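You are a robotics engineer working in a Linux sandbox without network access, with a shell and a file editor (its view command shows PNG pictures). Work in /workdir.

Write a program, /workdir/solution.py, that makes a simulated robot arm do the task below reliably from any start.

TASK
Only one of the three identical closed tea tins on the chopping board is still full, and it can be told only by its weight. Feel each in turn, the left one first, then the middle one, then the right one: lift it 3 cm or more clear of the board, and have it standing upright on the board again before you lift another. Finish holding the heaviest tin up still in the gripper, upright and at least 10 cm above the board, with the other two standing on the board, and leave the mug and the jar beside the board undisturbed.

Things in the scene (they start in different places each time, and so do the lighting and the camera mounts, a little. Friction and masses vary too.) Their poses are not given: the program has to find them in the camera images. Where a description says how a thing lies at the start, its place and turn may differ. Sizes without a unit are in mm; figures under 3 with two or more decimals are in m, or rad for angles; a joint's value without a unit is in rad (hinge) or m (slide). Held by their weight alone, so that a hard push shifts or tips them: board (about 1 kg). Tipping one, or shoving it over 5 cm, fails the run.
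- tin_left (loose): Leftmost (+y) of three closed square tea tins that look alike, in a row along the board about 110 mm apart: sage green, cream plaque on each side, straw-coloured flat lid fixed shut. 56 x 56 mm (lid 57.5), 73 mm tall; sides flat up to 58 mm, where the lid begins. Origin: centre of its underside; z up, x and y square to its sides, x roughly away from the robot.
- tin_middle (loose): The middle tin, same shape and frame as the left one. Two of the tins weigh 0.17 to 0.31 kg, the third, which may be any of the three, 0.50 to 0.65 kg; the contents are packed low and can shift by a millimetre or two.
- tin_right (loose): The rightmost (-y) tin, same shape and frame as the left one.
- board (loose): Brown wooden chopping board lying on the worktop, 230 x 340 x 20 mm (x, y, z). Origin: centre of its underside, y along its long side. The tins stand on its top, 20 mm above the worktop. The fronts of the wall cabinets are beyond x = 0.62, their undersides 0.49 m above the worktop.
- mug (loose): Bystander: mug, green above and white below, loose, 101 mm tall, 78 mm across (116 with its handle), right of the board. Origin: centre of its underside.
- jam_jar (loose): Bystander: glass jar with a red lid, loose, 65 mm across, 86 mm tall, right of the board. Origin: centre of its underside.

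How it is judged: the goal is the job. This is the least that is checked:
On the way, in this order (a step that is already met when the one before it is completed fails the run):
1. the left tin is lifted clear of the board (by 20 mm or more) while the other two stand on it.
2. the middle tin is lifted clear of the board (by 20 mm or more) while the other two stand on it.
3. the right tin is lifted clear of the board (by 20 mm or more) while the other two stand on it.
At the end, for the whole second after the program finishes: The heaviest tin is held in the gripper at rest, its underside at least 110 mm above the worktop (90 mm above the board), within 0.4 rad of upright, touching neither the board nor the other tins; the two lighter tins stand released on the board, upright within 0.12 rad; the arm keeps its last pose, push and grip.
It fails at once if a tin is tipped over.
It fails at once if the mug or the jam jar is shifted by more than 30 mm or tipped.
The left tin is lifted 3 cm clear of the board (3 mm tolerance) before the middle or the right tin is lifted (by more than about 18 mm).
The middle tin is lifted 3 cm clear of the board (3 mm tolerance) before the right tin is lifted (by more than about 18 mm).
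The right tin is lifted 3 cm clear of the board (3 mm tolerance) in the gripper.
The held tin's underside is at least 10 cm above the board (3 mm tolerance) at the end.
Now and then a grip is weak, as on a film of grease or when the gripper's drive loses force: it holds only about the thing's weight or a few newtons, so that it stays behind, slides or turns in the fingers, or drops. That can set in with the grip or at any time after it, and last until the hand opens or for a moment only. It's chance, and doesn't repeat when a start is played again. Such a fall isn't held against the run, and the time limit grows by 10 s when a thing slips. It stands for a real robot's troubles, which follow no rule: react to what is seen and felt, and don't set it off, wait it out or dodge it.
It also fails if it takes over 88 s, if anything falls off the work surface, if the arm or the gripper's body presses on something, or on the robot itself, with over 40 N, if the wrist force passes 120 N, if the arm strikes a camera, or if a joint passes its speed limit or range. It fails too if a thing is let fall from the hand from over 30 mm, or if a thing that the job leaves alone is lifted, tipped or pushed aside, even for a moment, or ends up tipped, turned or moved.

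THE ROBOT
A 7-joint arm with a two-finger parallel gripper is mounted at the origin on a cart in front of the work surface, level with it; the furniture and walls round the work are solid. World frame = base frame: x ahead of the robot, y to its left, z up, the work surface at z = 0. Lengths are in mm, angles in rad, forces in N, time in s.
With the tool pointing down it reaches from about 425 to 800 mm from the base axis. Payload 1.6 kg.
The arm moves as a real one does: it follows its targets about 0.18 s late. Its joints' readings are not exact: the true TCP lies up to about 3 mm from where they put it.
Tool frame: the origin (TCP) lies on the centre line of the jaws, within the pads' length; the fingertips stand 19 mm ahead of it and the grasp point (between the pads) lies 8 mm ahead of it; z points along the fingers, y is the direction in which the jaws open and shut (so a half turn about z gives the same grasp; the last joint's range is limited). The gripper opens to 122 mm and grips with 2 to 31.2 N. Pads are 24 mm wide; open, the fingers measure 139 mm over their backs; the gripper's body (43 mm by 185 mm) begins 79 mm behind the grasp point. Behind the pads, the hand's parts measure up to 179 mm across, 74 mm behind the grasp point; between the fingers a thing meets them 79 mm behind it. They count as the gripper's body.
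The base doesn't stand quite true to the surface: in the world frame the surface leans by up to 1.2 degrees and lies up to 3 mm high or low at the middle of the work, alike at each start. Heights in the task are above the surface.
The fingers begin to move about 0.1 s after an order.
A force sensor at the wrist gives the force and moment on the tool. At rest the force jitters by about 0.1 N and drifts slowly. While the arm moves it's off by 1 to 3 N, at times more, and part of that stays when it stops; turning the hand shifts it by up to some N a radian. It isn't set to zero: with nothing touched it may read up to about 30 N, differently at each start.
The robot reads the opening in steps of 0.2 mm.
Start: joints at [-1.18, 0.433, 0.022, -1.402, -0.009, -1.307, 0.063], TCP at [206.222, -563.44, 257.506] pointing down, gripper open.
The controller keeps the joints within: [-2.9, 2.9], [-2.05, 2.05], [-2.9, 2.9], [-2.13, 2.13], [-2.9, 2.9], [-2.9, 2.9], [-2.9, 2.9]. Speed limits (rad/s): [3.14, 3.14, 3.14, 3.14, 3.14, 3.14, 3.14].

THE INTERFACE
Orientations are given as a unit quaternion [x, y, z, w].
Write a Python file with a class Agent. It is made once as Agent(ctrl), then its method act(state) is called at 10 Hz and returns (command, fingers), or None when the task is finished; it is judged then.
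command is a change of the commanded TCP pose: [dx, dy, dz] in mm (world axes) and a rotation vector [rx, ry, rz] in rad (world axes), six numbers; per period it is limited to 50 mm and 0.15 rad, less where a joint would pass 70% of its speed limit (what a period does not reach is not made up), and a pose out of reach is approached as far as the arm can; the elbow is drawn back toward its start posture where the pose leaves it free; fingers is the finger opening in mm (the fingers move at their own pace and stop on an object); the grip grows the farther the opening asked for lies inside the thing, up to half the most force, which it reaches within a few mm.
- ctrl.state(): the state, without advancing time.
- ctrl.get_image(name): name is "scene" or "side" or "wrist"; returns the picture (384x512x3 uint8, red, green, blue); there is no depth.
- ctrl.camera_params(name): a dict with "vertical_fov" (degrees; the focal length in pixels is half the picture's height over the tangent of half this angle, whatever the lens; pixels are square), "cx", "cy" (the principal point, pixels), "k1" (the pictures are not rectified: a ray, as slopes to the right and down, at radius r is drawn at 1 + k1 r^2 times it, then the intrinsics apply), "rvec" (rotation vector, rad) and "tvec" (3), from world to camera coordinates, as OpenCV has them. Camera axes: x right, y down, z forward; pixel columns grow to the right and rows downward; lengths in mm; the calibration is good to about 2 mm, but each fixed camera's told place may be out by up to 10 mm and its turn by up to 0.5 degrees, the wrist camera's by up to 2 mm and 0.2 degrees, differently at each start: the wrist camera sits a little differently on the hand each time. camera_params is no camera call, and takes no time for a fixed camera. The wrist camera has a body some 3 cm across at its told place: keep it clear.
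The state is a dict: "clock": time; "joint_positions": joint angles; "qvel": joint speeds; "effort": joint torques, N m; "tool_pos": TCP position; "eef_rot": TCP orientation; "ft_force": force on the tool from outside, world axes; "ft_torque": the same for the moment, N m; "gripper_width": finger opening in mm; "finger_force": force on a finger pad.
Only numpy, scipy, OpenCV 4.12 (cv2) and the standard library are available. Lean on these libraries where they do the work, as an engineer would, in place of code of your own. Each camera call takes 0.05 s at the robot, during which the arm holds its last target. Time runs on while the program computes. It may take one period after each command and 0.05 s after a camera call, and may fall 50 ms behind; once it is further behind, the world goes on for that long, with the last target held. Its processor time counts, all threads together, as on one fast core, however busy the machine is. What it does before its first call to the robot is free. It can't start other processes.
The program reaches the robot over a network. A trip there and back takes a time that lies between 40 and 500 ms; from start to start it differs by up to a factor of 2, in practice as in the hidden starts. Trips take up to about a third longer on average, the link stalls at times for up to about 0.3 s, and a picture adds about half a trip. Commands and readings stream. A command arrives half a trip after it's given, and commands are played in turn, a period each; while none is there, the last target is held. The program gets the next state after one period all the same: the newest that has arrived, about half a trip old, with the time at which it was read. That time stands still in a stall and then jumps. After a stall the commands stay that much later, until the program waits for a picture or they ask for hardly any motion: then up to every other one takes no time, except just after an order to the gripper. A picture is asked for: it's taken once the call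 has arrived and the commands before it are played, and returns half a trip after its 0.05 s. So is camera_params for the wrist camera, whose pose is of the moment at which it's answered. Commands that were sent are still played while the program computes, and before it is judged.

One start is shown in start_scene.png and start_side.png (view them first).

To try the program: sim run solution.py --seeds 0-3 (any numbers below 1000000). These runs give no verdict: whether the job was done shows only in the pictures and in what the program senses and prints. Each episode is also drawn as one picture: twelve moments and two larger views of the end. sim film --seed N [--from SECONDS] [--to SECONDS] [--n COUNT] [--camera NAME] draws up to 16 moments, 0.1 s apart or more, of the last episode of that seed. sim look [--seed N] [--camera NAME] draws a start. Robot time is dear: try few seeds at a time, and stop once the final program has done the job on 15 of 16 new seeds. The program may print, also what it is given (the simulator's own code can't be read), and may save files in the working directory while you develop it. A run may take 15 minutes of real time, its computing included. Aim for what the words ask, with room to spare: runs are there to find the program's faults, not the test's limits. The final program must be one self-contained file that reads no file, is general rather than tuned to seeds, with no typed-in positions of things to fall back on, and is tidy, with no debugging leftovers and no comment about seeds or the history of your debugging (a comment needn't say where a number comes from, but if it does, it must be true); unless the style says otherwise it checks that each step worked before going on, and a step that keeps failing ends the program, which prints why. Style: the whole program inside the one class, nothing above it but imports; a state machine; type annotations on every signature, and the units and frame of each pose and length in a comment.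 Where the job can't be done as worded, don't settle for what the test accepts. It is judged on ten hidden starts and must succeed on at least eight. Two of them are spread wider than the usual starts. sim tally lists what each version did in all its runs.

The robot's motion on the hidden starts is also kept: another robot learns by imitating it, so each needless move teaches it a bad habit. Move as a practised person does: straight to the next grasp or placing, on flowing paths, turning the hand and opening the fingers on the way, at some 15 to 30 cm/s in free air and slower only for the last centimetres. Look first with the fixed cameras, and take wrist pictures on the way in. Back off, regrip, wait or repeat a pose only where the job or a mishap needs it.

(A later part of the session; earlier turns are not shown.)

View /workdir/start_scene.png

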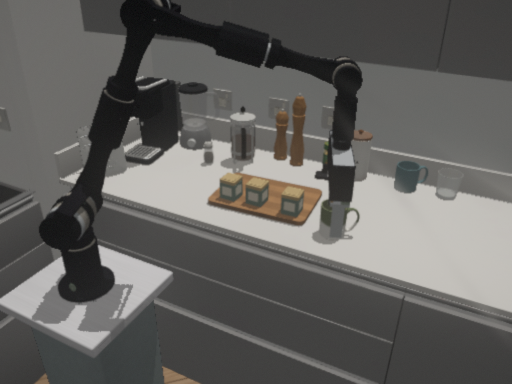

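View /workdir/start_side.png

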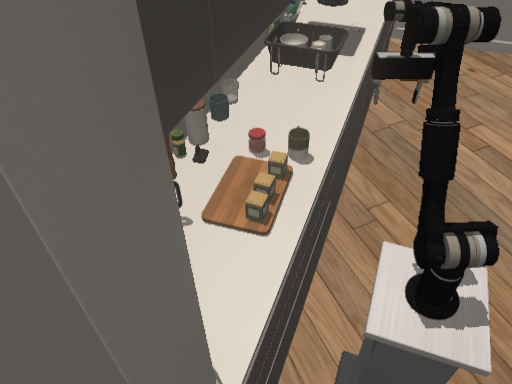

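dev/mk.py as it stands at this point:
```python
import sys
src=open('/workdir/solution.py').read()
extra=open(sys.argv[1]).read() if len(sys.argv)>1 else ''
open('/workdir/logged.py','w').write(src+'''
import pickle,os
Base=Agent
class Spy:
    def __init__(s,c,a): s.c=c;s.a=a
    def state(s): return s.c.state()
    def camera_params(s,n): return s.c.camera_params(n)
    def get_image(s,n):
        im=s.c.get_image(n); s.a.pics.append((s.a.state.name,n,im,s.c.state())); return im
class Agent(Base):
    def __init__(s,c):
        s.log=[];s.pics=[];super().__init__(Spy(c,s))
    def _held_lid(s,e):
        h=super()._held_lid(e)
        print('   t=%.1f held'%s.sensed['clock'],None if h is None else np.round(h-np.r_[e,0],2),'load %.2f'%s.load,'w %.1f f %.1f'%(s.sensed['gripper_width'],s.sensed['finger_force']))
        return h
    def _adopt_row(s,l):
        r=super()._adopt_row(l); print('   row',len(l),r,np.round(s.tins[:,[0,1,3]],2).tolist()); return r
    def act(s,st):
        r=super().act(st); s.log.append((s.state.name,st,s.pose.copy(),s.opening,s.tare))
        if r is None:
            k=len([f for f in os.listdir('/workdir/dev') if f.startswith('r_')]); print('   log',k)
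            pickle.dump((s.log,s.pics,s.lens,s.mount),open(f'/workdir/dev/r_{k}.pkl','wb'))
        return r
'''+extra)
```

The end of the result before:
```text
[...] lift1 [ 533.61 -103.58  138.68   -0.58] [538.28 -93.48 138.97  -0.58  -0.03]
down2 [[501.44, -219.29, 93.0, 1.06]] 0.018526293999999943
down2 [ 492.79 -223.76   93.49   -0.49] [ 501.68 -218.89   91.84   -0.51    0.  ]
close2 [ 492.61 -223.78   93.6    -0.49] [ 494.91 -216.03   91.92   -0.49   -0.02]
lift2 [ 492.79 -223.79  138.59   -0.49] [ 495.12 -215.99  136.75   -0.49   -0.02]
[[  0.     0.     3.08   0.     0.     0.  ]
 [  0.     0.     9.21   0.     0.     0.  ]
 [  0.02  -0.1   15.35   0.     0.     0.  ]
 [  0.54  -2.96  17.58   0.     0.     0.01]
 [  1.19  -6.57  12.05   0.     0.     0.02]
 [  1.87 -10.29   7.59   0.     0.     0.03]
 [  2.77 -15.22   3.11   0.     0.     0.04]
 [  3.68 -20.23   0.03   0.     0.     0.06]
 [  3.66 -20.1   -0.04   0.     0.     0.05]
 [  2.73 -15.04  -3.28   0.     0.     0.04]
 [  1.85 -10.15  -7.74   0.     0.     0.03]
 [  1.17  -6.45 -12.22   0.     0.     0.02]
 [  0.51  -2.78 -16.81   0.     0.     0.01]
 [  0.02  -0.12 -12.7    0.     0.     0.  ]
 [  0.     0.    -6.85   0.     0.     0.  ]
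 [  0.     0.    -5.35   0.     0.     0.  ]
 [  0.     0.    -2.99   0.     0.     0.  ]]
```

```bash
cd /workdir; python3 dev/mk.py; sim run logged.py --seeds 2-5
```

```text
seed 2: ran (31.97 s)
  peaks (forces smoothed over 0.04 s; joint_speed as a share of its limit): {'wrist_N': 7.84, 'joint_speed': 0.25}
  printed:
       row 3 True [[517.16, 79.16, 0.0], [488.55, -32.74, 0.0], [473.18, -143.37, 0.0]]
       row 3 True [[516.33, 67.66, -0.33], [491.85, -41.6, -0.29], [478.64, -150.62, -0.1]]
       t=7.4 held [ 0.46  3.68  1.21 -0.   -0.01] load 2.83 w 56.1 f 15.6
    left tin: 2.83 N
       t=12.9 held [ 0.56  4.29 -0.64  0.    0.  ] load 5.79 w 56.1 f 15.6
    middle tin: 5.79 N
       t=18.5 held [ -0.38   1.68 -15.42  -0.    -0.  ] load 1.95 w 55.8 f 15.6
    the right tin slipped: trying again
       t=24.6 held [-0.59  1.57 -1.71 -0.    0.  ] load 1.82 w 56.1 f 15.6
    right tin: 1.82 N
       t=30.6 held [ 0.17  3.51 -0.97  0.   -0.  ] load 5.47 w 56.1 f 15.6
    holding up the middle tin, the heaviest: 5.47 N
       log 3
seed 3: ran (26.87 s)
  peaks (forces smoothed over 0.04 s; joint_speed as a share of its limit): {'wrist_N': 7.01, 'joint_speed': 0.22}
  printed:
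       row 3 True [[499.89, -63.09, 0.0], [543.68, -170.41, 0.0], [565.73, -267.16, 0.0]]
       row 3 True [[505.0, -62.23, 0.14], [550.37, -171.48, 0.28], [570.33, -270.15, 0.45]]
       t=7.3 held [-0.73  1.22  0.7  -0.   -0.01] load 5.10 w 56.1 f 15.6
    left tin: 5.10 N
       t=13.2 held [-0.96  0.01  0.29  0.   -0.01] load 1.63 w 56.1 f 15.6
    middle tin: 1.63 N
       t=18.8 held [-0.68 -0.5  -0.02  0.    0.02] load 2.11 w 56.1 f 15.6
    right tin: 2.11 N
       t=25.5 held [-0.83  1.21  0.29  0.   -0.  ] load 5.00 w 56.1 f 15.6
    holding up the left tin, the heaviest: 5.00 N
       log 2
seed 4: ran (25.89 s)
  peaks (forces smoothed over 0.04 s; joint_speed as a share of its limit): {'wrist_N': 9.58, 'joint_speed': 0.26}
  printed:
       row 3 True [[579.22, 30.51, -0.0], [551.85, -71.12, -0.0], [508.99, -169.59, -0.0]]
       row 3 True [[585.84, 25.74, -0.43], [559.46, -78.02, -0.31], [518.33, -174.85, -0.36]]
       t=7.5 held [ 1.14  4.24 -0.51  0.   -0.02] load 5.49 w 55.8 f 15.6
    left tin: 5.49 N
       t=13.0 held [ 0.28  3.31 -1.64  0.   -0.02] load 2.64 w 55.8 f 15.6
    middle tin: 2.64 N
       t=18.6 held [ 0.7   3.86 -2.63  0.   -0.02] load 1.58 w 55.8 f 15.6
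    right tin: 1.58 N
       t=24.5 held [ 1.12  4.29 -0.7   0.   -0.02] load 5.70 w 56.1 f 15.6
    holding up the left tin, the heaviest: 5.70 N
       log 1
seed 5: ran (27.66 s)
  peaks (forces smoothed over 0.04 s; joint_speed as a share of its limit): {'wrist_N': 7.0, 'joint_speed': 0.25}
  printed:
       row 3 True [[536.21, 176.33, 0.0], [507.15, 80.09, 0.0], [481.19, -26.68, 0.0]]
       row 3 True [[544.18, 172.32, -0.49], [512.91, 78.92, -0.42], [487.19, -28.31, -0.18]]
       t=8.3 held [-0.09  2.84  1.32 -0.   -0.03] load 5.11 w 56.1 f 15.6
    left tin: 5.11 N
       t=14.2 held [ 0.13  3.86 -0.39  0.   -0.04] load 2.12 w 55.8 f 15.6
    middle tin: 2.12 N
       t=19.9 held [-1.06  1.18 -1.47  0.   -0.03] load 2.83 w 56.1 f 15.6
    right tin: 2.83 N
       t=26.3 held [-0.11  2.78  0.99  0.   -0.02] load 4.60 w 56.1 f 15.6
    holding up the left tin, the heaviest: 4.60 N
       log 0
seed 2 drawn, picture: /workdir/pics/film_14_2.png
seed 3 drawn, picture: /workdir/pics/film_14_3.png
seed 4 drawn, picture: /workdir/pics/film_14_4.png
seed 5 drawn, picture: /workdir/pics/film_14_5.png
4 run
```

View /workdir/pics/film_14_2.png

```bash
cd /workdir; cat > dev/tr.py <<'E'
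import pickle,sys,numpy as np
np.set_printoptions(precision=1,suppress=True,linewidth=200)
log,pics,*_=pickle.load(open(f'dev/r_{sys.argv[1]}.pkl','rb'))
for tag,st,p,f,tare in log:
    if float(sys.argv[2])<=st['clock']<=float(sys.argv[3]):
        print(f"{tag:9s}{st['clock']:6.2f} z{p[2]:6.1f} {st['tool_pos'][2]:6.1f}",(st['tool_pos']-p[:3])[:2],f"qv {abs(st['qvel']).max():.2f} fz {st['ft_force'][2]:.2f} tare {tare:.2f}",f,round(st['gripper_width'],1),round(st['finger_force'],1))
E
python3 dev/tr.py 3 3 24; echo; python3 dev/tr.py 0 22 28
```

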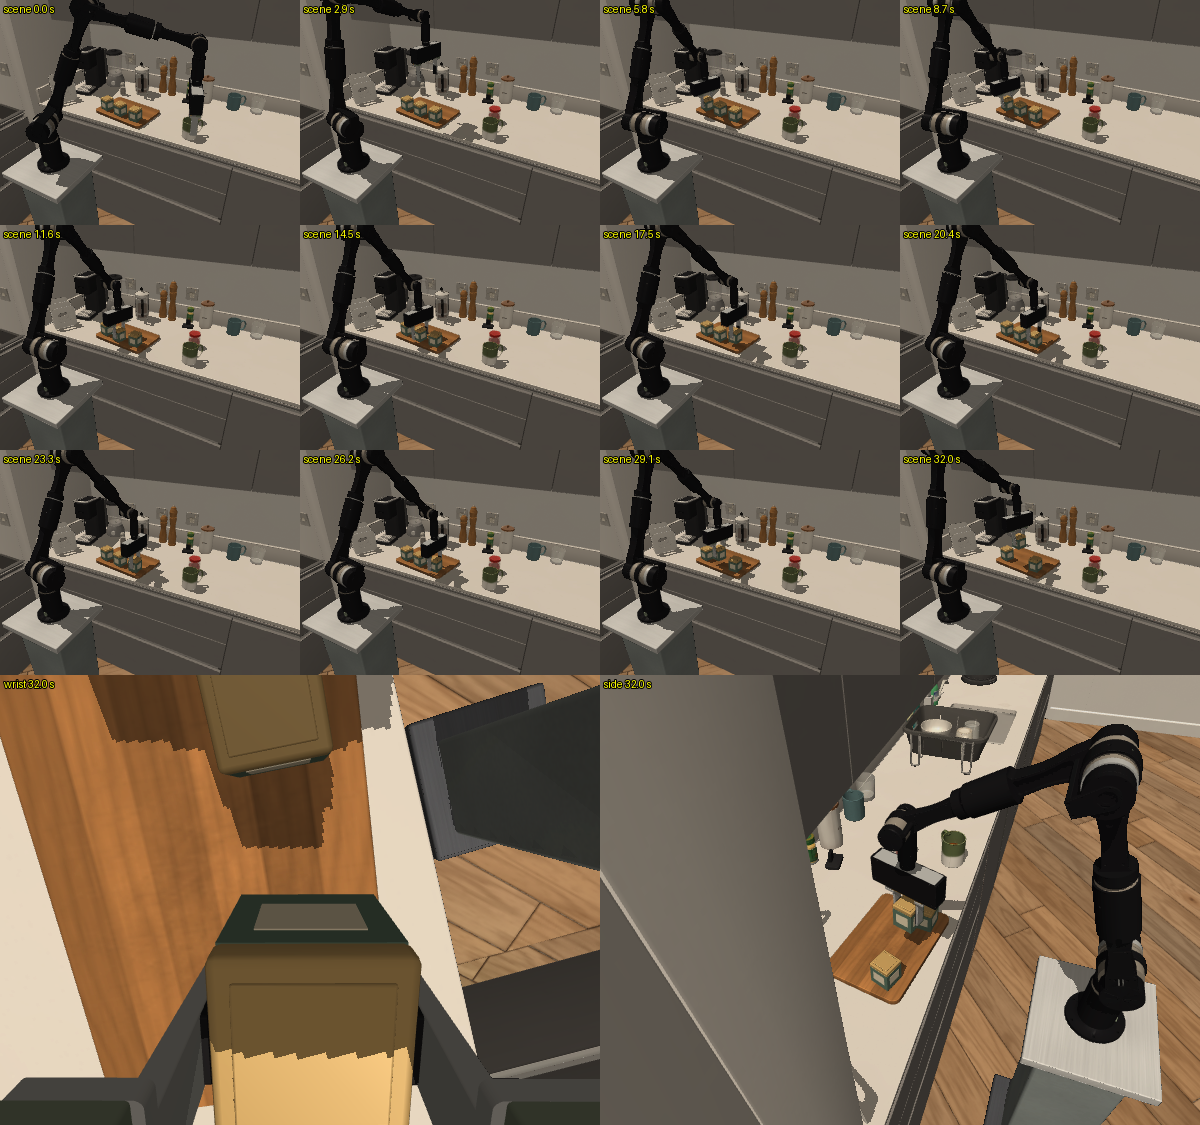

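```text
OVERVIEW   3.07 z 290.0  290.6 [-10.9 -15.3] qv 0.37 fz -6.13 tare 0.00 122.0 122.0 0.0
OVERVIEW   3.17 z 290.0  291.4 [-9.  -6.1] qv 0.20 fz -5.99 tare 0.00 122.0 122.0 0.0
REACH      3.26 z 289.5  292.5 [-1.5 -1.8] qv 0.10 fz -6.54 tare -5.91 94.0 122.0 0.0
REACH      3.63 z 282.5  291.2 [-2.  -8.3] qv 0.02 fz -5.87 tare -5.91 94.0 122.0 0.0
REACH      3.72 z 270.7  290.8 [ -4.6 -18.6] qv 0.01 fz -5.91 tare -5.91 94.0 122.0 0.0
REACH      3.83 z 254.1  290.1 [ -8.4 -32.7] qv 0.05 fz -5.63 tare -5.91 94.0 116.5 0.0
REACH      3.91 z 234.5  289.2 [-11.7 -48.7] qv 0.10 fz -5.33 tare -5.91 94.0 103.8 0.0
REACH      4.03 z 214.8  282.2 [-12.5 -61.2] qv 0.25 fz -6.00 tare -5.91 94.0 94.6 0.0
REACH      4.12 z 195.1  271.0 [-16.3 -72.4] qv 0.41 fz -5.77 tare -5.91 94.0 94.2 0.0
REACH      4.23 z 175.4  254.1 [-18.3 -74.4] qv 0.46 fz -5.77 tare -5.91 94.0 94.0 0.0
REACH      4.31 z 155.6  240.5 [-19.1 -78. ] qv 0.52 fz -5.84 tare -5.91 94.0 94.0 0.0
REACH      4.42 z 133.2  219.7 [-16.3 -72.2] qv 0.54 fz -6.53 tare -5.91 94.0 94.0 0.0
REACH      4.53 z 109.2  196.9 [-12.7 -59.4] qv 0.54 fz -5.48 tare -5.91 94.0 94.0 0.0
REACH      4.63 z  89.5  177.2 [ -8.6 -44.5] qv 0.52 fz -4.66 tare -5.91 94.0 94.0 0.0
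REACH      4.73 z  75.9  156.7 [ -4.1 -27.2] qv 0.46 fz -4.28 tare -5.91 94.0 94.0 0.0
REACH      4.83 z  68.6  134.5 [ -0.7 -10.4] qv 0.50 fz -5.77 tare -5.91 94.0 94.0 0.0
REACH      4.93 z  63.1  112.0 [ 1.2 -1.8] qv 0.46 fz -6.76 tare -5.91 94.0 94.0 0.0
REACH      5.03 z  60.0   92.7 [1.8 1.8] qv 0.37 fz -7.45 tare -5.91 94.0 94.0 0.0
REACH      5.12 z  60.0   79.7 [1.9 2.9] qv 0.27 fz -6.89 tare -5.91 94.0 94.0 0.0
GRIP       5.23 z  60.0   69.7 [1.6 2.3] qv 0.17 fz -6.68 tare -5.91 44.0 94.0 0.0
GRIP       5.32 z  60.0   64.5 [1.4 1.3] qv 0.12 fz -6.94 tare -5.91 44.0 94.0 0.0
GRIP       5.43 z  60.0   60.3 [1.  0.6] qv 0.05 fz -5.99 tare -5.91 44.0 94.0 0.0
GRIP       5.53 z  60.0   59.3 [1.  0.4] qv 0.04 fz -5.99 tare -5.91 44.0 88.7 0.0
GRIP       5.62 z  60.0   58.9 [0.7 0.2] qv 0.04 fz -5.95 tare -5.91 44.0 72.7 0.0
WEIGH      5.72 z  62.7   58.7 [ 1. -0.] qv 0.12 fz -6.18 tare -5.99 44.0 56.1 15.7
WEIGH      5.83 z  70.8   58.7 [ 0.6 -0.1] qv 0.04 fz -4.62 tare -5.99 44.0 56.1 15.6
WEIGH      5.93 z  84.0   58.6 [ 0.6 -0.1] qv 0.04 fz -3.61 tare -5.99 44.0 56.1 15.6
WEIGH      6.03 z  97.2   58.7 [-0.1 -0.1] qv 0.07 fz -4.32 tare -5.99 44.0 56.1 15.6
WEIGH      6.13 z 105.3   59.0 [-2.4 -0.1] qv 0.15 fz -7.56 tare -5.99 44.0 56.1 15.6
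WEIGH      6.23 z 108.0   62.8 [-5.9 -0.3] qv 0.32 fz -10.27 tare -5.99 44.0 56.1 15.6
WEIGH      6.33 z 108.0   76.1 [-4.3 -0.5] qv 0.22 fz -9.42 tare -5.99 44.0 56.1 15.6
WEIGH      6.42 z 108.0   89.2 [0.5 0.3] qv 0.27 fz -8.81 tare -5.99 44.0 56.1 15.6
WEIGH      6.53 z 108.0   99.8 [0.4 0.6] qv 0.14 fz -8.38 tare -5.99 44.0 56.1 15.6
WEIGH      6.63 z 108.0  104.1 [0.4 0.4] qv 0.06 fz -8.66 tare -5.99 44.0 56.1 15.6
WEIGH      6.73 z 108.0  105.5 [0.2 0.3] qv 0.03 fz -9.06 tare -5.99 44.0 56.1 15.6
WEIGH      6.83 z 108.0  105.8 [0.1 0.3] qv 0.03 fz -8.83 tare -5.99 44.0 56.1 15.6
WEIGH      6.93 z 108.0  106.2 [0.2 0.3] qv 0.03 fz -8.70 tare -5.99 44.0 56.1 15.6
WEIGH      7.03 z 108.0  106.5 [0.4 0.3] qv 0.03 fz -8.87 tare -5.99 44.0 56.1 15.6
PUT_DOWN   7.12 z 105.2  106.7 [0.4 0.3] qv 0.03 fz -8.82 tare -5.99 44.0 56.1 15.6
PUT_DOWN   7.47 z  97.0  107.3 [0.6 0.3] qv 0.01 fz -8.78 tare -5.99 44.0 56.1 15.6
PUT_DOWN   7.58 z  83.6  107.3 [0.6 0.3] qv 0.01 fz -8.89 tare -5.99 44.0 56.1 15.6
PUT_DOWN   7.65 z  72.4  107.3 [0.6 0.3] qv 0.02 fz -8.84 tare -5.99 44.0 56.1 15.6
PUT_DOWN   7.78 z  66.3  105.9 [2.4 0.5] qv 0.14 fz -8.61 tare -5.99 44.0 56.1 15.6
PUT_DOWN   7.87 z  61.2   98.6 [5.1 1.1] qv 0.33 fz -8.42 tare -5.99 44.0 56.1 15.6
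PUT_DOWN   7.97 z  58.5   84.9 [2.7 0.9] qv 0.20 fz -8.49 tare -5.99 44.0 56.1 15.6
PUT_DOWN   8.07 z  58.5   74.5 [0.7 0.4] qv 0.17 fz -8.32 tare -5.99 44.0 56.1 15.6
PUT_DOWN   8.18 z  58.5   66.4 [0.6 0.3] qv 0.17 fz -8.86 tare -5.99 44.0 56.1 15.6
PUT_DOWN   8.28 z  58.5   61.2 [1.7 0.6] qv 0.11 fz -9.19 tare -5.99 44.0 56.1 15.6
PUT_DOWN   8.38 z  57.5   58.8 [1.2 0.5] qv 0.03 fz -7.74 tare -5.99 44.0 56.1 15.6
RELEASE    8.47 z  57.5   58.7 [1.6 0.5] qv 0.02 fz -4.77 tare -5.99 94.0 56.1 15.6
RELEASE    8.57 z  57.5   58.7 [1.6 0.5] qv 0.01 fz -3.32 tare -5.99 94.0 56.1 15.6
RELEASE    8.68 z  57.5   58.6 [1.6 0.5] qv 0.02 fz -0.33 tare -5.99 94.0 56.1 15.6
REACH      8.78 z  60.7   56.4 [1.4 0.3] qv 0.05 fz -6.51 tare -6.51 94.0 62.6 0.0
REACH      8.88 z  70.2   55.7 [-0.1 -0.3] qv 0.02 fz -5.89 tare -6.51 94.0 80.4 0.0
REACH      8.97 z  86.1   55.4 [-0.  -0.1] qv 0.02 fz -6.06 tare -6.51 94.0 91.8 0.0
REACH      9.07 z 104.4   55.5 [1.  3.4] qv 0.04 fz -5.89 tare -6.51 94.0 93.7 0.0
REACH      9.16 z 116.9   55.5 [ 0.1 10.7] qv 0.12 fz -6.98 tare -6.51 94.0 94.0 0.0
REACH      9.28 z 124.7   64.0 [ 0.7 22.7] qv 0.28 fz -7.38 tare -6.51 94.0 94.0 0.0
REACH      9.38 z 128.0   80.1 [ 7.9 41.1] qv 0.39 fz -5.58 tare -6.51 94.0 94.0 0.0
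REACH      9.47 z 128.0   95.1 [12.9 63.3] qv 0.31 fz -6.17 tare -6.51 94.0 94.0 0.0
REACH      9.58 z 125.3  110.4 [15.5 74.5] qv 0.24 fz -6.57 tare -6.51 94.0 94.0 0.0
REACH      9.62 z 117.9  114.0 [17.7 83.5] qv 0.28 fz -6.34 tare -6.51 94.0 94.0 0.0
REACH      9.78 z 105.9  125.5 [18.2 65.9] qv 0.47 fz -5.80 tare -6.51 94.0 94.0 0.0
REACH      9.87 z  89.0  127.1 [14.8 51.2] qv 0.33 fz -6.31 tare -6.51 94.0 94.0 0.0
REACH      9.98 z  75.7  126.3 [10.8 33.8] qv 0.39 fz -5.27 tare -6.51 94.0 94.0 0.0
REACH     10.08 z  68.5  122.6 [ 8.4 22.2] qv 0.32 fz -6.02 tare -6.51 94.0 94.0 0.0
REACH     10.16 z  63.1  119.4 [ 7.  13.3] qv 0.27 fz -4.78 tare -6.51 94.0 94.0 0.0
REACH     10.28 z  60.0  104.7 [4.5 2.2] qv 0.33 fz -6.22 tare -6.51 94.0 94.0 0.0
REACH     10.38 z  60.0   90.6 [ 2.6 -1.8] qv 0.30 fz -5.88 tare -6.51 94.0 94.0 0.0
GRIP      10.47 z  60.0   79.8 [ 2.2 -2.5] qv 0.24 fz -6.34 tare -6.51 44.0 94.0 0.0
GRIP      10.57 z  60.0   69.9 [ 1.5 -2.4] qv 0.16 fz -6.80 tare -6.51 44.0 94.0 0.0
GRIP      10.68 z  60.0   63.7 [ 0.9 -2.2] qv 0.09 fz -6.57 tare -6.51 44.0 94.0 0.0
GRIP      10.78 z  60.0   60.5 [ 0.6 -2.2] qv 0.04 fz -6.16 tare -6.51 44.0 94.0 0.0
GRIP      10.88 z  60.0   59.3 [ 0.6 -2. ] qv 0.02 fz -6.06 tare -6.51 44.0 84.8 0.0
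GRIP      10.97 z  60.0   58.9 [ 0.7 -1.2] qv 0.02 fz -5.85 tare -6.51 44.0 66.4 0.0
WEIGH     11.06 z  62.7   58.7 [ 1.8 -0.9] qv 0.05 fz -5.89 tare -6.16 44.0 56.1 15.6
WEIGH     11.18 z  70.8   58.7 [ 1.6 -0.9] qv 0.03 fz -5.81 tare -6.16 44.0 56.1 15.6
WEIGH     11.27 z  84.0   58.7 [ 1.5 -0.6] qv 0.08 fz -6.20 tare -6.16 44.0 56.1 15.6
WEIGH     11.38 z  97.2   58.8 [ 1.3 -0.2] qv 0.02 fz -6.45 tare -6.16 44.0 56.1 15.6
WEIGH     11.48 z 105.3   58.8 [0.5 0.5] qv 0.06 fz -6.20 tare -6.16 44.0 56.1 15.6
WEIGH     11.57 z 108.0   59.2 [-2.5  1.6] qv 0.23 fz -10.99 tare -6.16 44.0 56.1 15.6
WEIGH     11.68 z 108.0   64.2 [-10.8   3.4] qv 0.26 fz -12.81 tare -6.16 44.0 56.1 15.6
WEIGH     11.76 z 108.0   75.7 [-6.3  3.7] qv 0.23 fz -11.83 tare -6.16 44.0 56.1 15.6
WEIGH     11.88 z 108.0   94.3 [1.1 4.1] qv 0.27 fz -10.49 tare -6.16 44.0 56.1 15.6
WEIGH     11.97 z 108.0  100.9 [-0.2  5.2] qv 0.13 fz -11.05 tare -6.16 44.0 56.1 15.6
WEIGH     12.07 z 108.0  104.4 [-0.2  3.5] qv 0.03 fz -11.86 tare -6.16 44.0 56.1 15.6
WEIGH     12.18 z 108.0  105.5 [0.4 3.1] qv 0.02 fz -12.12 tare -6.16 44.0 56.1 15.6
WEIGH     12.27 z 108.0  105.8 [0.1 2.4] qv 0.02 fz -11.88 tare -6.16 44.0 56.1 15.6
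WEIGH     12.38 z 108.0  106.0 [0.3 1.6] qv 0.01 fz -11.98 tare -6.16 44.0 56.1 15.6
WEIGH     12.47 z 108.0  106.1 [0.4 1. ] qv 0.01 fz -11.95 tare -6.16 44.0 56.1 15.6
WEIGH     12.57 z 108.0  106.3 [0.3 0.1] qv 0.01 fz -12.08 tare -6.16 44.0 56.1 15.6
PUT_DOWN  12.68 z 105.2  106.4 [ 0.4 -0. ] qv 0.00 fz -11.84 tare -6.16 44.0 56.1 15.6
PUT_DOWN  13.02 z  97.0  106.4 [ 0.4 -0. ] qv 0.00 fz -11.94 tare -6.16 44.0 56.1 15.6
PUT_DOWN  13.10 z  83.6  106.4 [ 0.5 -0. ] qv 0.00 fz -11.82 tare -6.16 44.0 56.1 15.6
PUT_DOWN  13.21 z  72.4  106.4 [ 0.5 -0. ] qv 0.02 fz -12.15 tare -6.16 44.0 56.1 15.6
PUT_DOWN  13.30 z  66.3  106.4 [ 1.8 -0.1] qv 0.05 fz -11.42 tare -6.16 44.0 56.1 15.6
PUT_DOWN  13.41 z  61.2   99.5 [ 6.3 -0.3] qv 0.42 fz -12.51 tare -6.16 44.0 56.1 15.6
PUT_DOWN  13.52 z  58.5   85.5 [ 3.1 -0.2] qv 0.20 fz -12.08 tare -6.16 44.0 56.1 15.6
PUT_DOWN  13.62 z  58.5   74.1 [-0.7 -0.8] qv 0.21 fz -11.99 tare -6.16 44.0 56.1 15.6
PUT_DOWN  13.72 z  58.5   67.0 [ 1.2 -1.1] qv 0.22 fz -12.04 tare -6.16 44.0 56.1 15.6
PUT_DOWN  13.82 z  58.5   61.9 [ 2.3 -1.2] qv 0.06 fz -12.07 tare -6.16 44.0 56.1 15.6
PUT_DOWN  13.92 z  57.5   58.9 [ 0.8 -0.5] qv 0.03 fz -10.38 tare -6.16 44.0 56.1 15.6
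RELEASE   14.01 z  57.5   58.8 [ 1.4 -0.5] qv 0.02 fz -6.48 tare -6.16 94.0 56.1 15.6
RELEASE   14.12 z  57.5   58.8 [ 1.4 -0.5] qv 0.01 fz -5.99 tare -6.16 94.0 56.1 15.6
RELEASE   14.21 z  57.5   58.7 [ 1.4 -0.5] qv 0.00 fz -2.68 tare -6.16 94.0 56.1 15.6
RELEASE   14.31 z  57.5   57.4 [ 1.9 -0.4] qv 0.11 fz -6.64 tare -6.16 94.0 60.2 0.0
REACH     14.41 z  60.4   56.3 [ 1.8 -0.1] qv 0.01 fz -5.75 tare -5.75 94.0 77.3 0.0
REACH     14.52 z  69.2   55.9 [ 1.4 -0.1] qv 0.02 fz -6.32 tare -5.75 94.0 91.8 0.0
REACH     14.62 z  83.7   55.8 [1.1 0. ] qv 0.01 fz -5.86 tare -5.75 94.0 93.7 0.0
REACH     14.72 z 101.7   55.8 [0.6 2.4] qv 0.05 fz -6.22 tare -5.75 94.0 94.0 0.0
REACH     14.81 z 114.7   56.0 [-1.1  8.7] qv 0.13 fz -6.58 tare -5.75 94.0 94.0 0.0
REACH     14.92 z 123.2   63.1 [-3.4 19.1] qv 0.33 fz -6.48 tare -5.75 94.0 94.0 0.0
REACH     15.02 z 127.6   77.9 [ 1.4 34.2] qv 0.25 fz -5.80 tare -5.75 94.0 94.0 0.0
REACH     15.12 z 128.0   93.9 [ 5.5 53.5] qv 0.34 fz -5.14 tare -5.75 94.0 94.0 0.0
REACH     15.20 z 127.7  105.0 [ 7.8 70.4] qv 0.28 fz -6.33 tare -5.75 94.0 94.0 0.0
REACH     15.30 z 123.6  115.3 [ 8.9 76. ] qv 0.42 fz -5.09 tare -5.75 94.0 94.0 0.0
REACH     15.42 z 115.4  121.7 [ 8.3 69.6] qv 0.63 fz -5.25 tare -5.75 94.0 94.0 0.0
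REACH     15.52 z 102.8  123.4 [ 6.6 56.7] qv 0.72 fz -5.94 tare -5.75 94.0 94.0 0.0
REACH     15.60 z  86.3  124.4 [ 4.8 42.6] qv 0.66 fz -5.32 tare -5.75 94.0 94.0 0.0
REACH     15.72 z  74.5  123.2 [ 2.2 21.5] qv 0.50 fz -5.50 tare -5.75 94.0 94.0 0.0
REACH     15.82 z  68.1  117.3 [1.4 6.3] qv 0.33 fz -4.87 tare -5.75 94.0 94.0 0.0
REACH     15.92 z  62.9  106.1 [3.3 0.2] qv 0.28 fz -5.50 tare -5.75 94.0 94.0 0.0
REACH     16.02 z  60.0   91.6 [ 1.8 -2.6] qv 0.28 fz -5.82 tare -5.75 94.0 94.0 0.0
REACH     16.12 z  60.0   79.5 [ 1.5 -2.7] qv 0.22 fz -6.62 tare -5.75 94.0 94.0 0.0
GRIP      16.22 z  60.0   70.5 [ 1.2 -1.6] qv 0.16 fz -6.08 tare -5.75 44.0 94.0 0.0
GRIP      16.31 z  60.0   64.6 [ 1.1 -0.5] qv 0.11 fz -5.46 tare -5.75 44.0 94.0 0.0
GRIP      16.42 z  60.0   60.6 [1.  0.9] qv 0.04 fz -6.08 tare -5.75 44.0 94.0 0.0
GRIP      16.51 z  60.0   59.4 [1.4 2. ] qv 0.03 fz -5.91 tare -5.75 44.0 89.8 0.0
GRIP      16.62 z  60.0   58.8 [1.7 3.1] qv 0.02 fz -6.33 tare -5.75 44.0 71.2 0.0
WEIGH     16.72 z  62.7   58.7 [1.9 2.1] qv 0.01 fz -3.11 tare -5.91 44.0 56.1 15.6
WEIGH     16.79 z  70.8   58.7 [1.8 2.1] qv 0.02 fz -5.10 tare -5.91 44.0 56.1 15.6
WEIGH     16.79 z  84.0   58.7 [1.8 2.1] qv 0.02 fz -5.10 tare -5.91 44.0 56.1 15.6
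WEIGH     17.02 z  97.2   58.7 [1.2 1.4] qv 0.05 fz -6.18 tare -5.91 44.0 56.1 7.6
WEIGH     17.11 z 105.3   58.7 [-0.   1.4] qv 0.07 fz -5.96 tare -5.91 44.0 56.1 7.6
WEIGH     17.19 z 108.0   59.4 [-3.1  2.3] qv 0.22 fz -7.51 tare -5.91 44.0 56.1 7.6
WEIGH     17.32 z 108.0   71.5 [-4.4  2.1] qv 0.31 fz -6.21 tare -5.91 44.0 56.1 7.6
WEIGH     17.40 z 108.0   82.7 [-3.3  0.9] qv 0.24 fz -7.84 tare -5.91 44.0 55.8 15.6
WEIGH     17.49 z 108.0   94.1 [-0.4 -0.7] qv 0.15 fz -8.10 tare -5.91 44.0 55.8 15.6
WEIGH     17.61 z 108.0  102.6 [-0.1 -1.1] qv 0.10 fz -6.97 tare -5.91 44.0 55.8 15.6
WEIGH     17.72 z 108.0  105.1 [-0.1 -0.5] qv 0.03 fz -7.98 tare -5.91 44.0 55.8 15.6
WEIGH     17.82 z 108.0  105.7 [-0.  -0.1] qv 0.01 fz -8.01 tare -5.91 44.0 55.8 15.6
WEIGH     17.92 z 108.0  106.0 [0.1 0.1] qv 0.01 fz -7.92 tare -5.91 44.0 55.8 15.6
WEIGH     18.02 z 108.0  106.1 [0.3 0.3] qv 0.00 fz -7.85 tare -5.91 44.0 55.8 15.6
WEIGH     18.12 z 108.0  106.2 [0.4 0.3] qv 0.00 fz -7.89 tare -5.91 44.0 55.8 15.6
PUT_DOWN  18.21 z 105.2  106.3 [0.4 0.4] qv 0.00 fz -7.86 tare -5.91 44.0 55.8 15.6
PUT_DOWN  18.61 z  96.7  106.4 [0.5 0.3] qv 0.00 fz -7.87 tare -5.91 44.0 55.8 15.6
PUT_DOWN  18.71 z  85.3  106.4 [0.5 0.3] qv 0.00 fz -7.81 tare -5.91 44.0 55.8 15.6
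PUT_DOWN  18.81 z  78.8  106.4 [0.7 0.3] qv 0.03 fz -7.72 tare -5.91 44.0 55.8 15.6
PUT_DOWN  18.92 z  73.7  106.0 [ 2.6 -0.3] qv 0.18 fz -6.64 tare -5.91 44.0 55.8 15.6
PUT_DOWN  18.97 z  70.9  102.8 [ 4.3 -0.9] qv 0.33 fz -7.60 tare -5.91 44.0 55.8 15.6
PUT_DOWN  18.97 z  70.9  102.8 [ 4.3 -0.9] qv 0.33 fz -7.60 tare -5.91 44.0 55.8 15.6
PUT_DOWN  19.21 z  70.9   79.7 [0.2 0.3] qv 0.16 fz -7.86 tare -5.91 44.0 55.8 15.6
PUT_DOWN  19.31 z  70.9   74.9 [1.1 0.1] qv 0.10 fz -7.96 tare -5.91 44.0 55.8 15.6
RELEASE   19.40 z  70.9   72.2 [ 1.8 -0.2] qv 0.05 fz -0.31 tare -5.91 94.0 55.8 15.6
RELEASE   19.50 z  70.9   72.2 [ 2.  -0.3] qv 0.07 fz -1.70 tare -5.91 94.0 55.8 15.6
RELEASE   19.60 z  70.9   72.2 [ 1.9 -0.3] qv 0.01 fz 0.35 tare -5.91 94.0 55.8 15.6
RELEASE   19.70 z  70.9   72.2 [ 1.9 -0.3] qv 0.01 fz 0.61 tare -5.91 94.0 55.8 15.6
RELOCATE  19.80 z  74.1   69.6 [ 1.3 -0.3] qv 0.02 fz -6.16 tare -5.91 94.0 68.1 0.0
RELOCATE  19.91 z  83.6   69.2 [0.6 0.1] qv 0.01 fz -6.50 tare -5.91 94.0 87.8 0.0
RELOCATE  20.00 z  99.5   69.2 [0.8 0.1] qv 0.00 fz -6.31 tare -5.91 94.0 93.1 0.0
RELOCATE  20.11 z 115.3   69.2 [0.7 0.1] qv 0.01 fz -6.37 tare -5.91 94.0 94.0 0.0
RELOCATE  20.20 z 124.8   69.2 [-0.1  0.3] qv 0.10 fz -6.18 tare -5.91 94.0 94.0 0.0
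RELOCATE  20.31 z 128.0   71.9 [-4.4  1.6] qv 0.32 fz -6.87 tare -5.91 94.0 94.0 0.0
RELOCATE  20.41 z 128.0   84.9 [-3.9  1.7] qv 0.29 fz -6.54 tare -5.91 94.0 94.0 0.0
RELOCATE  20.51 z 128.0  100.6 [-0.3  0.7] qv 0.31 fz -6.05 tare -5.91 94.0 94.0 0.0
RELOCATE  20.61 z 128.0  112.9 [-0.3  0.6] qv 0.22 fz -5.72 tare -5.91 94.0 94.0 0.0
RELOCATE  20.70 z 128.0  120.4 [0.  0.2] qv 0.12 fz -6.06 tare -5.91 94.0 94.0 0.0
RELOCATE  20.81 z 128.0  124.1 [0.  0.1] qv 0.04 fz -6.13 tare -5.91 94.0 94.0 0.0
RELOCATE  20.92 z 128.0  125.2 [0.  0.2] qv 0.01 fz -5.96 tare -5.91 94.0 94.0 0.0
RELOCATE  21.02 z 128.0  125.7 [0.2 0.3] qv 0.01 fz -5.99 tare -5.91 94.0 94.0 0.0
RELOCATE  21.10 z 128.0  126.0 [0.3 0.4] qv 0.00 fz -6.20 tare -5.91 94.0 94.0 0.0
REACH     21.20 z 125.3  126.2 [0.2 0.6] qv 0.00 fz -6.20 tare -6.27 94.0 94.0 0.0
REACH     21.60 z 116.8  126.4 [0.3 0.7] qv 0.00 fz -6.05 tare -6.27 94.0 94.0 0.0
REACH     21.69 z 102.7  126.4 [0.2 0.8] qv 0.00 fz -6.21 tare -6.27 94.0 94.0 0.0
REACH     21.81 z  85.8  126.4 [0.6 0.7] qv 0.04 fz -6.45 tare -6.27 94.0 94.0 0.0
REACH     21.91 z  74.2  126.2 [3. 0.] qv 0.14 fz -4.47 tare -6.27 94.0 94.0 0.0
REACH     22.00 z  67.9  118.5 [ 4.7 -0.6] qv 0.25 fz -5.46 tare -6.27 94.0 94.0 0.0
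REACH     22.11 z  62.8  102.4 [2.3 0.2] qv 0.31 fz -5.42 tare -6.27 94.0 94.0 0.0
REACH     22.21 z  60.0   88.1 [1.6 0.4] qv 0.30 fz -5.48 tare -6.27 94.0 94.0 0.0
REACH     22.30 z  60.0   77.6 [1.4 0.1] qv 0.22 fz -6.47 tare -6.27 94.0 94.0 0.0
GRIP      22.41 z  60.0   68.7 [ 0.9 -0.3] qv 0.15 fz -5.53 tare -6.27 44.0 94.0 0.0
GRIP      22.50 z  60.0   63.4 [0.8 0.1] qv 0.10 fz -6.63 tare -6.27 44.0 94.0 0.0
GRIP      22.62 z  60.0   60.0 [0.6 0.1] qv 0.04 fz -5.97 tare -6.27 44.0 94.0 0.0
GRIP      22.70 z  60.0   59.2 [0.6 0. ] qv 0.02 fz -5.76 tare -6.27 44.0 89.8 0.0
GRIP      22.81 z  60.0   58.8 [0.6 0. ] qv 0.01 fz -5.98 tare -6.27 44.0 71.2 0.0
WEIGH     22.89 z  62.7   58.6 [ 1.1 -0. ] qv 0.08 fz -6.70 tare -5.97 44.0 56.1 15.8
WEIGH     23.01 z  70.8   58.6 [ 1.1 -0.1] qv 0.00 fz -5.51 tare -5.97 44.0 56.1 15.6
WEIGH     23.12 z  84.0   58.6 [ 1.1 -0.1] qv 0.00 fz -5.35 tare -5.97 44.0 56.1 15.6
WEIGH     23.20 z  97.2   58.6 [ 1.1 -0.1] qv 0.01 fz -5.84 tare -5.97 44.0 56.1 15.6
WEIGH     23.31 z 105.3   58.8 [-1.3  0.6] qv 0.14 fz -6.67 tare -5.97 44.0 56.1 15.6
WEIGH     23.39 z 108.0   61.8 [-6.4  2.3] qv 0.41 fz -9.43 tare -5.97 44.0 56.1 15.6
WEIGH     23.50 z 108.0   75.3 [-3.6  1.6] qv 0.22 fz -7.23 tare -5.97 44.0 56.1 15.6
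WEIGH     23.60 z 108.0   89.8 [0.6 0.6] qv 0.29 fz -6.82 tare -5.97 44.0 56.1 15.6
WEIGH     23.69 z 108.0   98.7 [0.3 0.3] qv 0.15 fz -7.08 tare -5.97 44.0 56.1 15.6
WEIGH     23.81 z 108.0  104.2 [0.4 0.1] qv 0.06 fz -7.21 tare -5.97 44.0 56.1 15.6
WEIGH     23.91 z 108.0  105.5 [0.2 0.3] qv 0.02 fz -7.57 tare -5.97 44.0 56.1 15.6

REACH     22.02 z 128.0   74.4 [-15.5 -39.5] qv 0.29 fz -0.26 tare -0.88 94.0 94.0 0.0
REACH     22.12 z 128.0   89.6 [-18.6 -62. ] qv 0.41 fz -1.43 tare -0.88 94.0 94.0 0.0
REACH     22.20 z 128.0  102.0 [-24.3 -84.2] qv 0.33 fz -0.48 tare -0.88 94.0 94.0 0.0
REACH     22.30 z 128.0  113.5 [ -28.8 -103.2] qv 0.41 fz -0.59 tare -0.88 94.0 94.0 0.0
REACH     22.40 z 128.0  120.5 [ -31.8 -113.7] qv 0.50 fz 0.35 tare -0.88 94.0 94.0 0.0
REACH     22.52 z 128.0  126.2 [ -33.  -119.5] qv 0.67 fz -1.48 tare -0.88 94.0 94.0 0.0
REACH     22.62 z 125.5  129.0 [ -31.4 -114.5] qv 0.78 fz -0.21 tare -0.88 94.0 94.0 0.0
REACH     22.73 z 118.2  129.7 [ -27.8 -103.6] qv 0.79 fz -0.00 tare -0.88 94.0 94.0 0.0
REACH     22.82 z 106.2  129.9 [-22.7 -87.4] qv 0.78 fz -0.79 tare -0.88 94.0 94.0 0.0
REACH     22.88 z  89.3  129.9 [-19.3 -77. ] qv 0.76 fz -1.35 tare -0.88 94.0 94.0 0.0
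REACH     23.02 z  75.8  129.0 [-10.4 -46.2] qv 0.60 fz -1.54 tare -0.88 94.0 94.0 0.0
REACH     23.12 z  68.6  124.6 [ -6.6 -23.6] qv 0.43 fz -0.81 tare -0.88 94.0 94.0 0.0
REACH     23.22 z  63.1  117.1 [ -3.3 -14.7] qv 0.31 fz -0.09 tare -0.88 94.0 94.0 0.0
REACH     23.32 z  60.0  104.3 [-0.7 -6.8] qv 0.26 fz -1.82 tare -0.88 94.0 94.0 0.0
REACH     23.43 z  60.0   89.7 [ 3.  -1.4] qv 0.25 fz -0.91 tare -0.88 94.0 94.0 0.0
GRIP      23.52 z  60.0   78.2 [ 2.2 -0.7] qv 0.20 fz -1.09 tare -0.88 44.0 94.0 0.0
GRIP      23.62 z  60.0   69.0 [ 1.6 -0.2] qv 0.13 fz -1.32 tare -0.88 44.0 94.0 0.0
GRIP      23.70 z  60.0   64.6 [1.1 0.1] qv 0.09 fz -1.67 tare -0.88 44.0 94.0 0.0
GRIP      23.82 z  60.0   61.0 [0.5 0.7] qv 0.03 fz -1.41 tare -0.88 44.0 94.0 0.0
GRIP      23.90 z  60.0   60.4 [0.4 1. ] qv 0.01 fz -0.95 tare -0.88 44.0 87.4 0.0
GRIP      24.01 z  60.0   60.0 [0.2 1.5] qv 0.01 fz -0.90 tare -0.88 44.0 68.1 0.0
HOLD_UP   24.08 z  63.0   59.9 [0.5 1.4] qv 0.08 fz -0.94 tare -1.41 44.0 56.1 15.6
HOLD_UP   24.22 z  72.0   59.9 [0.4 1.3] qv 0.01 fz -0.33 tare -1.41 44.0 56.1 15.6
HOLD_UP   24.32 z  86.3   59.9 [0.4 1.3] qv 0.01 fz -0.36 tare -1.41 44.0 56.1 15.6
HOLD_UP   24.42 z 101.7   59.9 [0.4 1.3] qv 0.01 fz 0.22 tare -1.41 44.0 56.1 15.6
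HOLD_UP   24.52 z 117.0   59.9 [0.4 1.3] qv 0.05 fz -0.91 tare -1.41 44.0 56.1 15.6
HOLD_UP   24.59 z 132.3   60.0 [-1.2  0.6] qv 0.14 fz -1.38 tare -1.41 44.0 56.1 15.6
HOLD_UP   24.73 z 147.7   66.1 [-10.7  -2.5] qv 0.22 fz -8.23 tare -1.41 44.0 56.1 15.6
HOLD_UP   24.81 z 162.0   79.6 [-5.8 -1.4] qv 0.23 fz -6.46 tare -1.41 44.0 56.1 15.6
HOLD_UP   24.91 z 171.0   98.6 [-0.1  0.6] qv 0.38 fz -5.43 tare -1.41 44.0 56.1 15.6
HOLD_UP   25.02 z 174.0  116.0 [-1.7  0. ] qv 0.33 fz -6.05 tare -1.41 44.0 56.1 15.6
HOLD_UP   25.12 z 174.0  130.1 [-1.4  0. ] qv 0.33 fz -4.54 tare -1.41 44.0 56.1 15.6
HOLD_UP   25.22 z 174.0  145.1 [-1.3  0.2] qv 0.31 fz -5.44 tare -1.41 44.0 56.1 15.6
HOLD_UP   25.32 z 174.0  158.1 [-0.9  0.2] qv 0.23 fz -5.81 tare -1.41 44.0 56.1 15.6
HOLD_UP   25.40 z 174.0  166.0 [-0.3  0.3] qv 0.14 fz -4.98 tare -1.41 44.0 56.1 15.6
HOLD_UP   25.52 z 174.0  171.2 [-0.3  0.4] qv 0.04 fz -6.04 tare -1.41 44.0 56.1 15.6
HOLD_UP   25.61 z 174.0  172.0 [-0.4  0.4] qv 0.02 fz -5.94 tare -1.41 44.0 56.1 15.6
HOLD_UP   25.70 z 174.0  172.5 [-0.3  0.4] qv 0.01 fz -5.86 tare -1.41 44.0 56.1 15.6
HOLD_UP   25.82 z 174.0  173.0 [-0.1  0.4] qv 0.01 fz -6.02 tare -1.41 44.0 56.1 15.6
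DONE      25.92 z 174.0  173.2 [0.  0.4] qv 0.01 fz -6.03 tare -1.41 44.0 56.1 15.6
```

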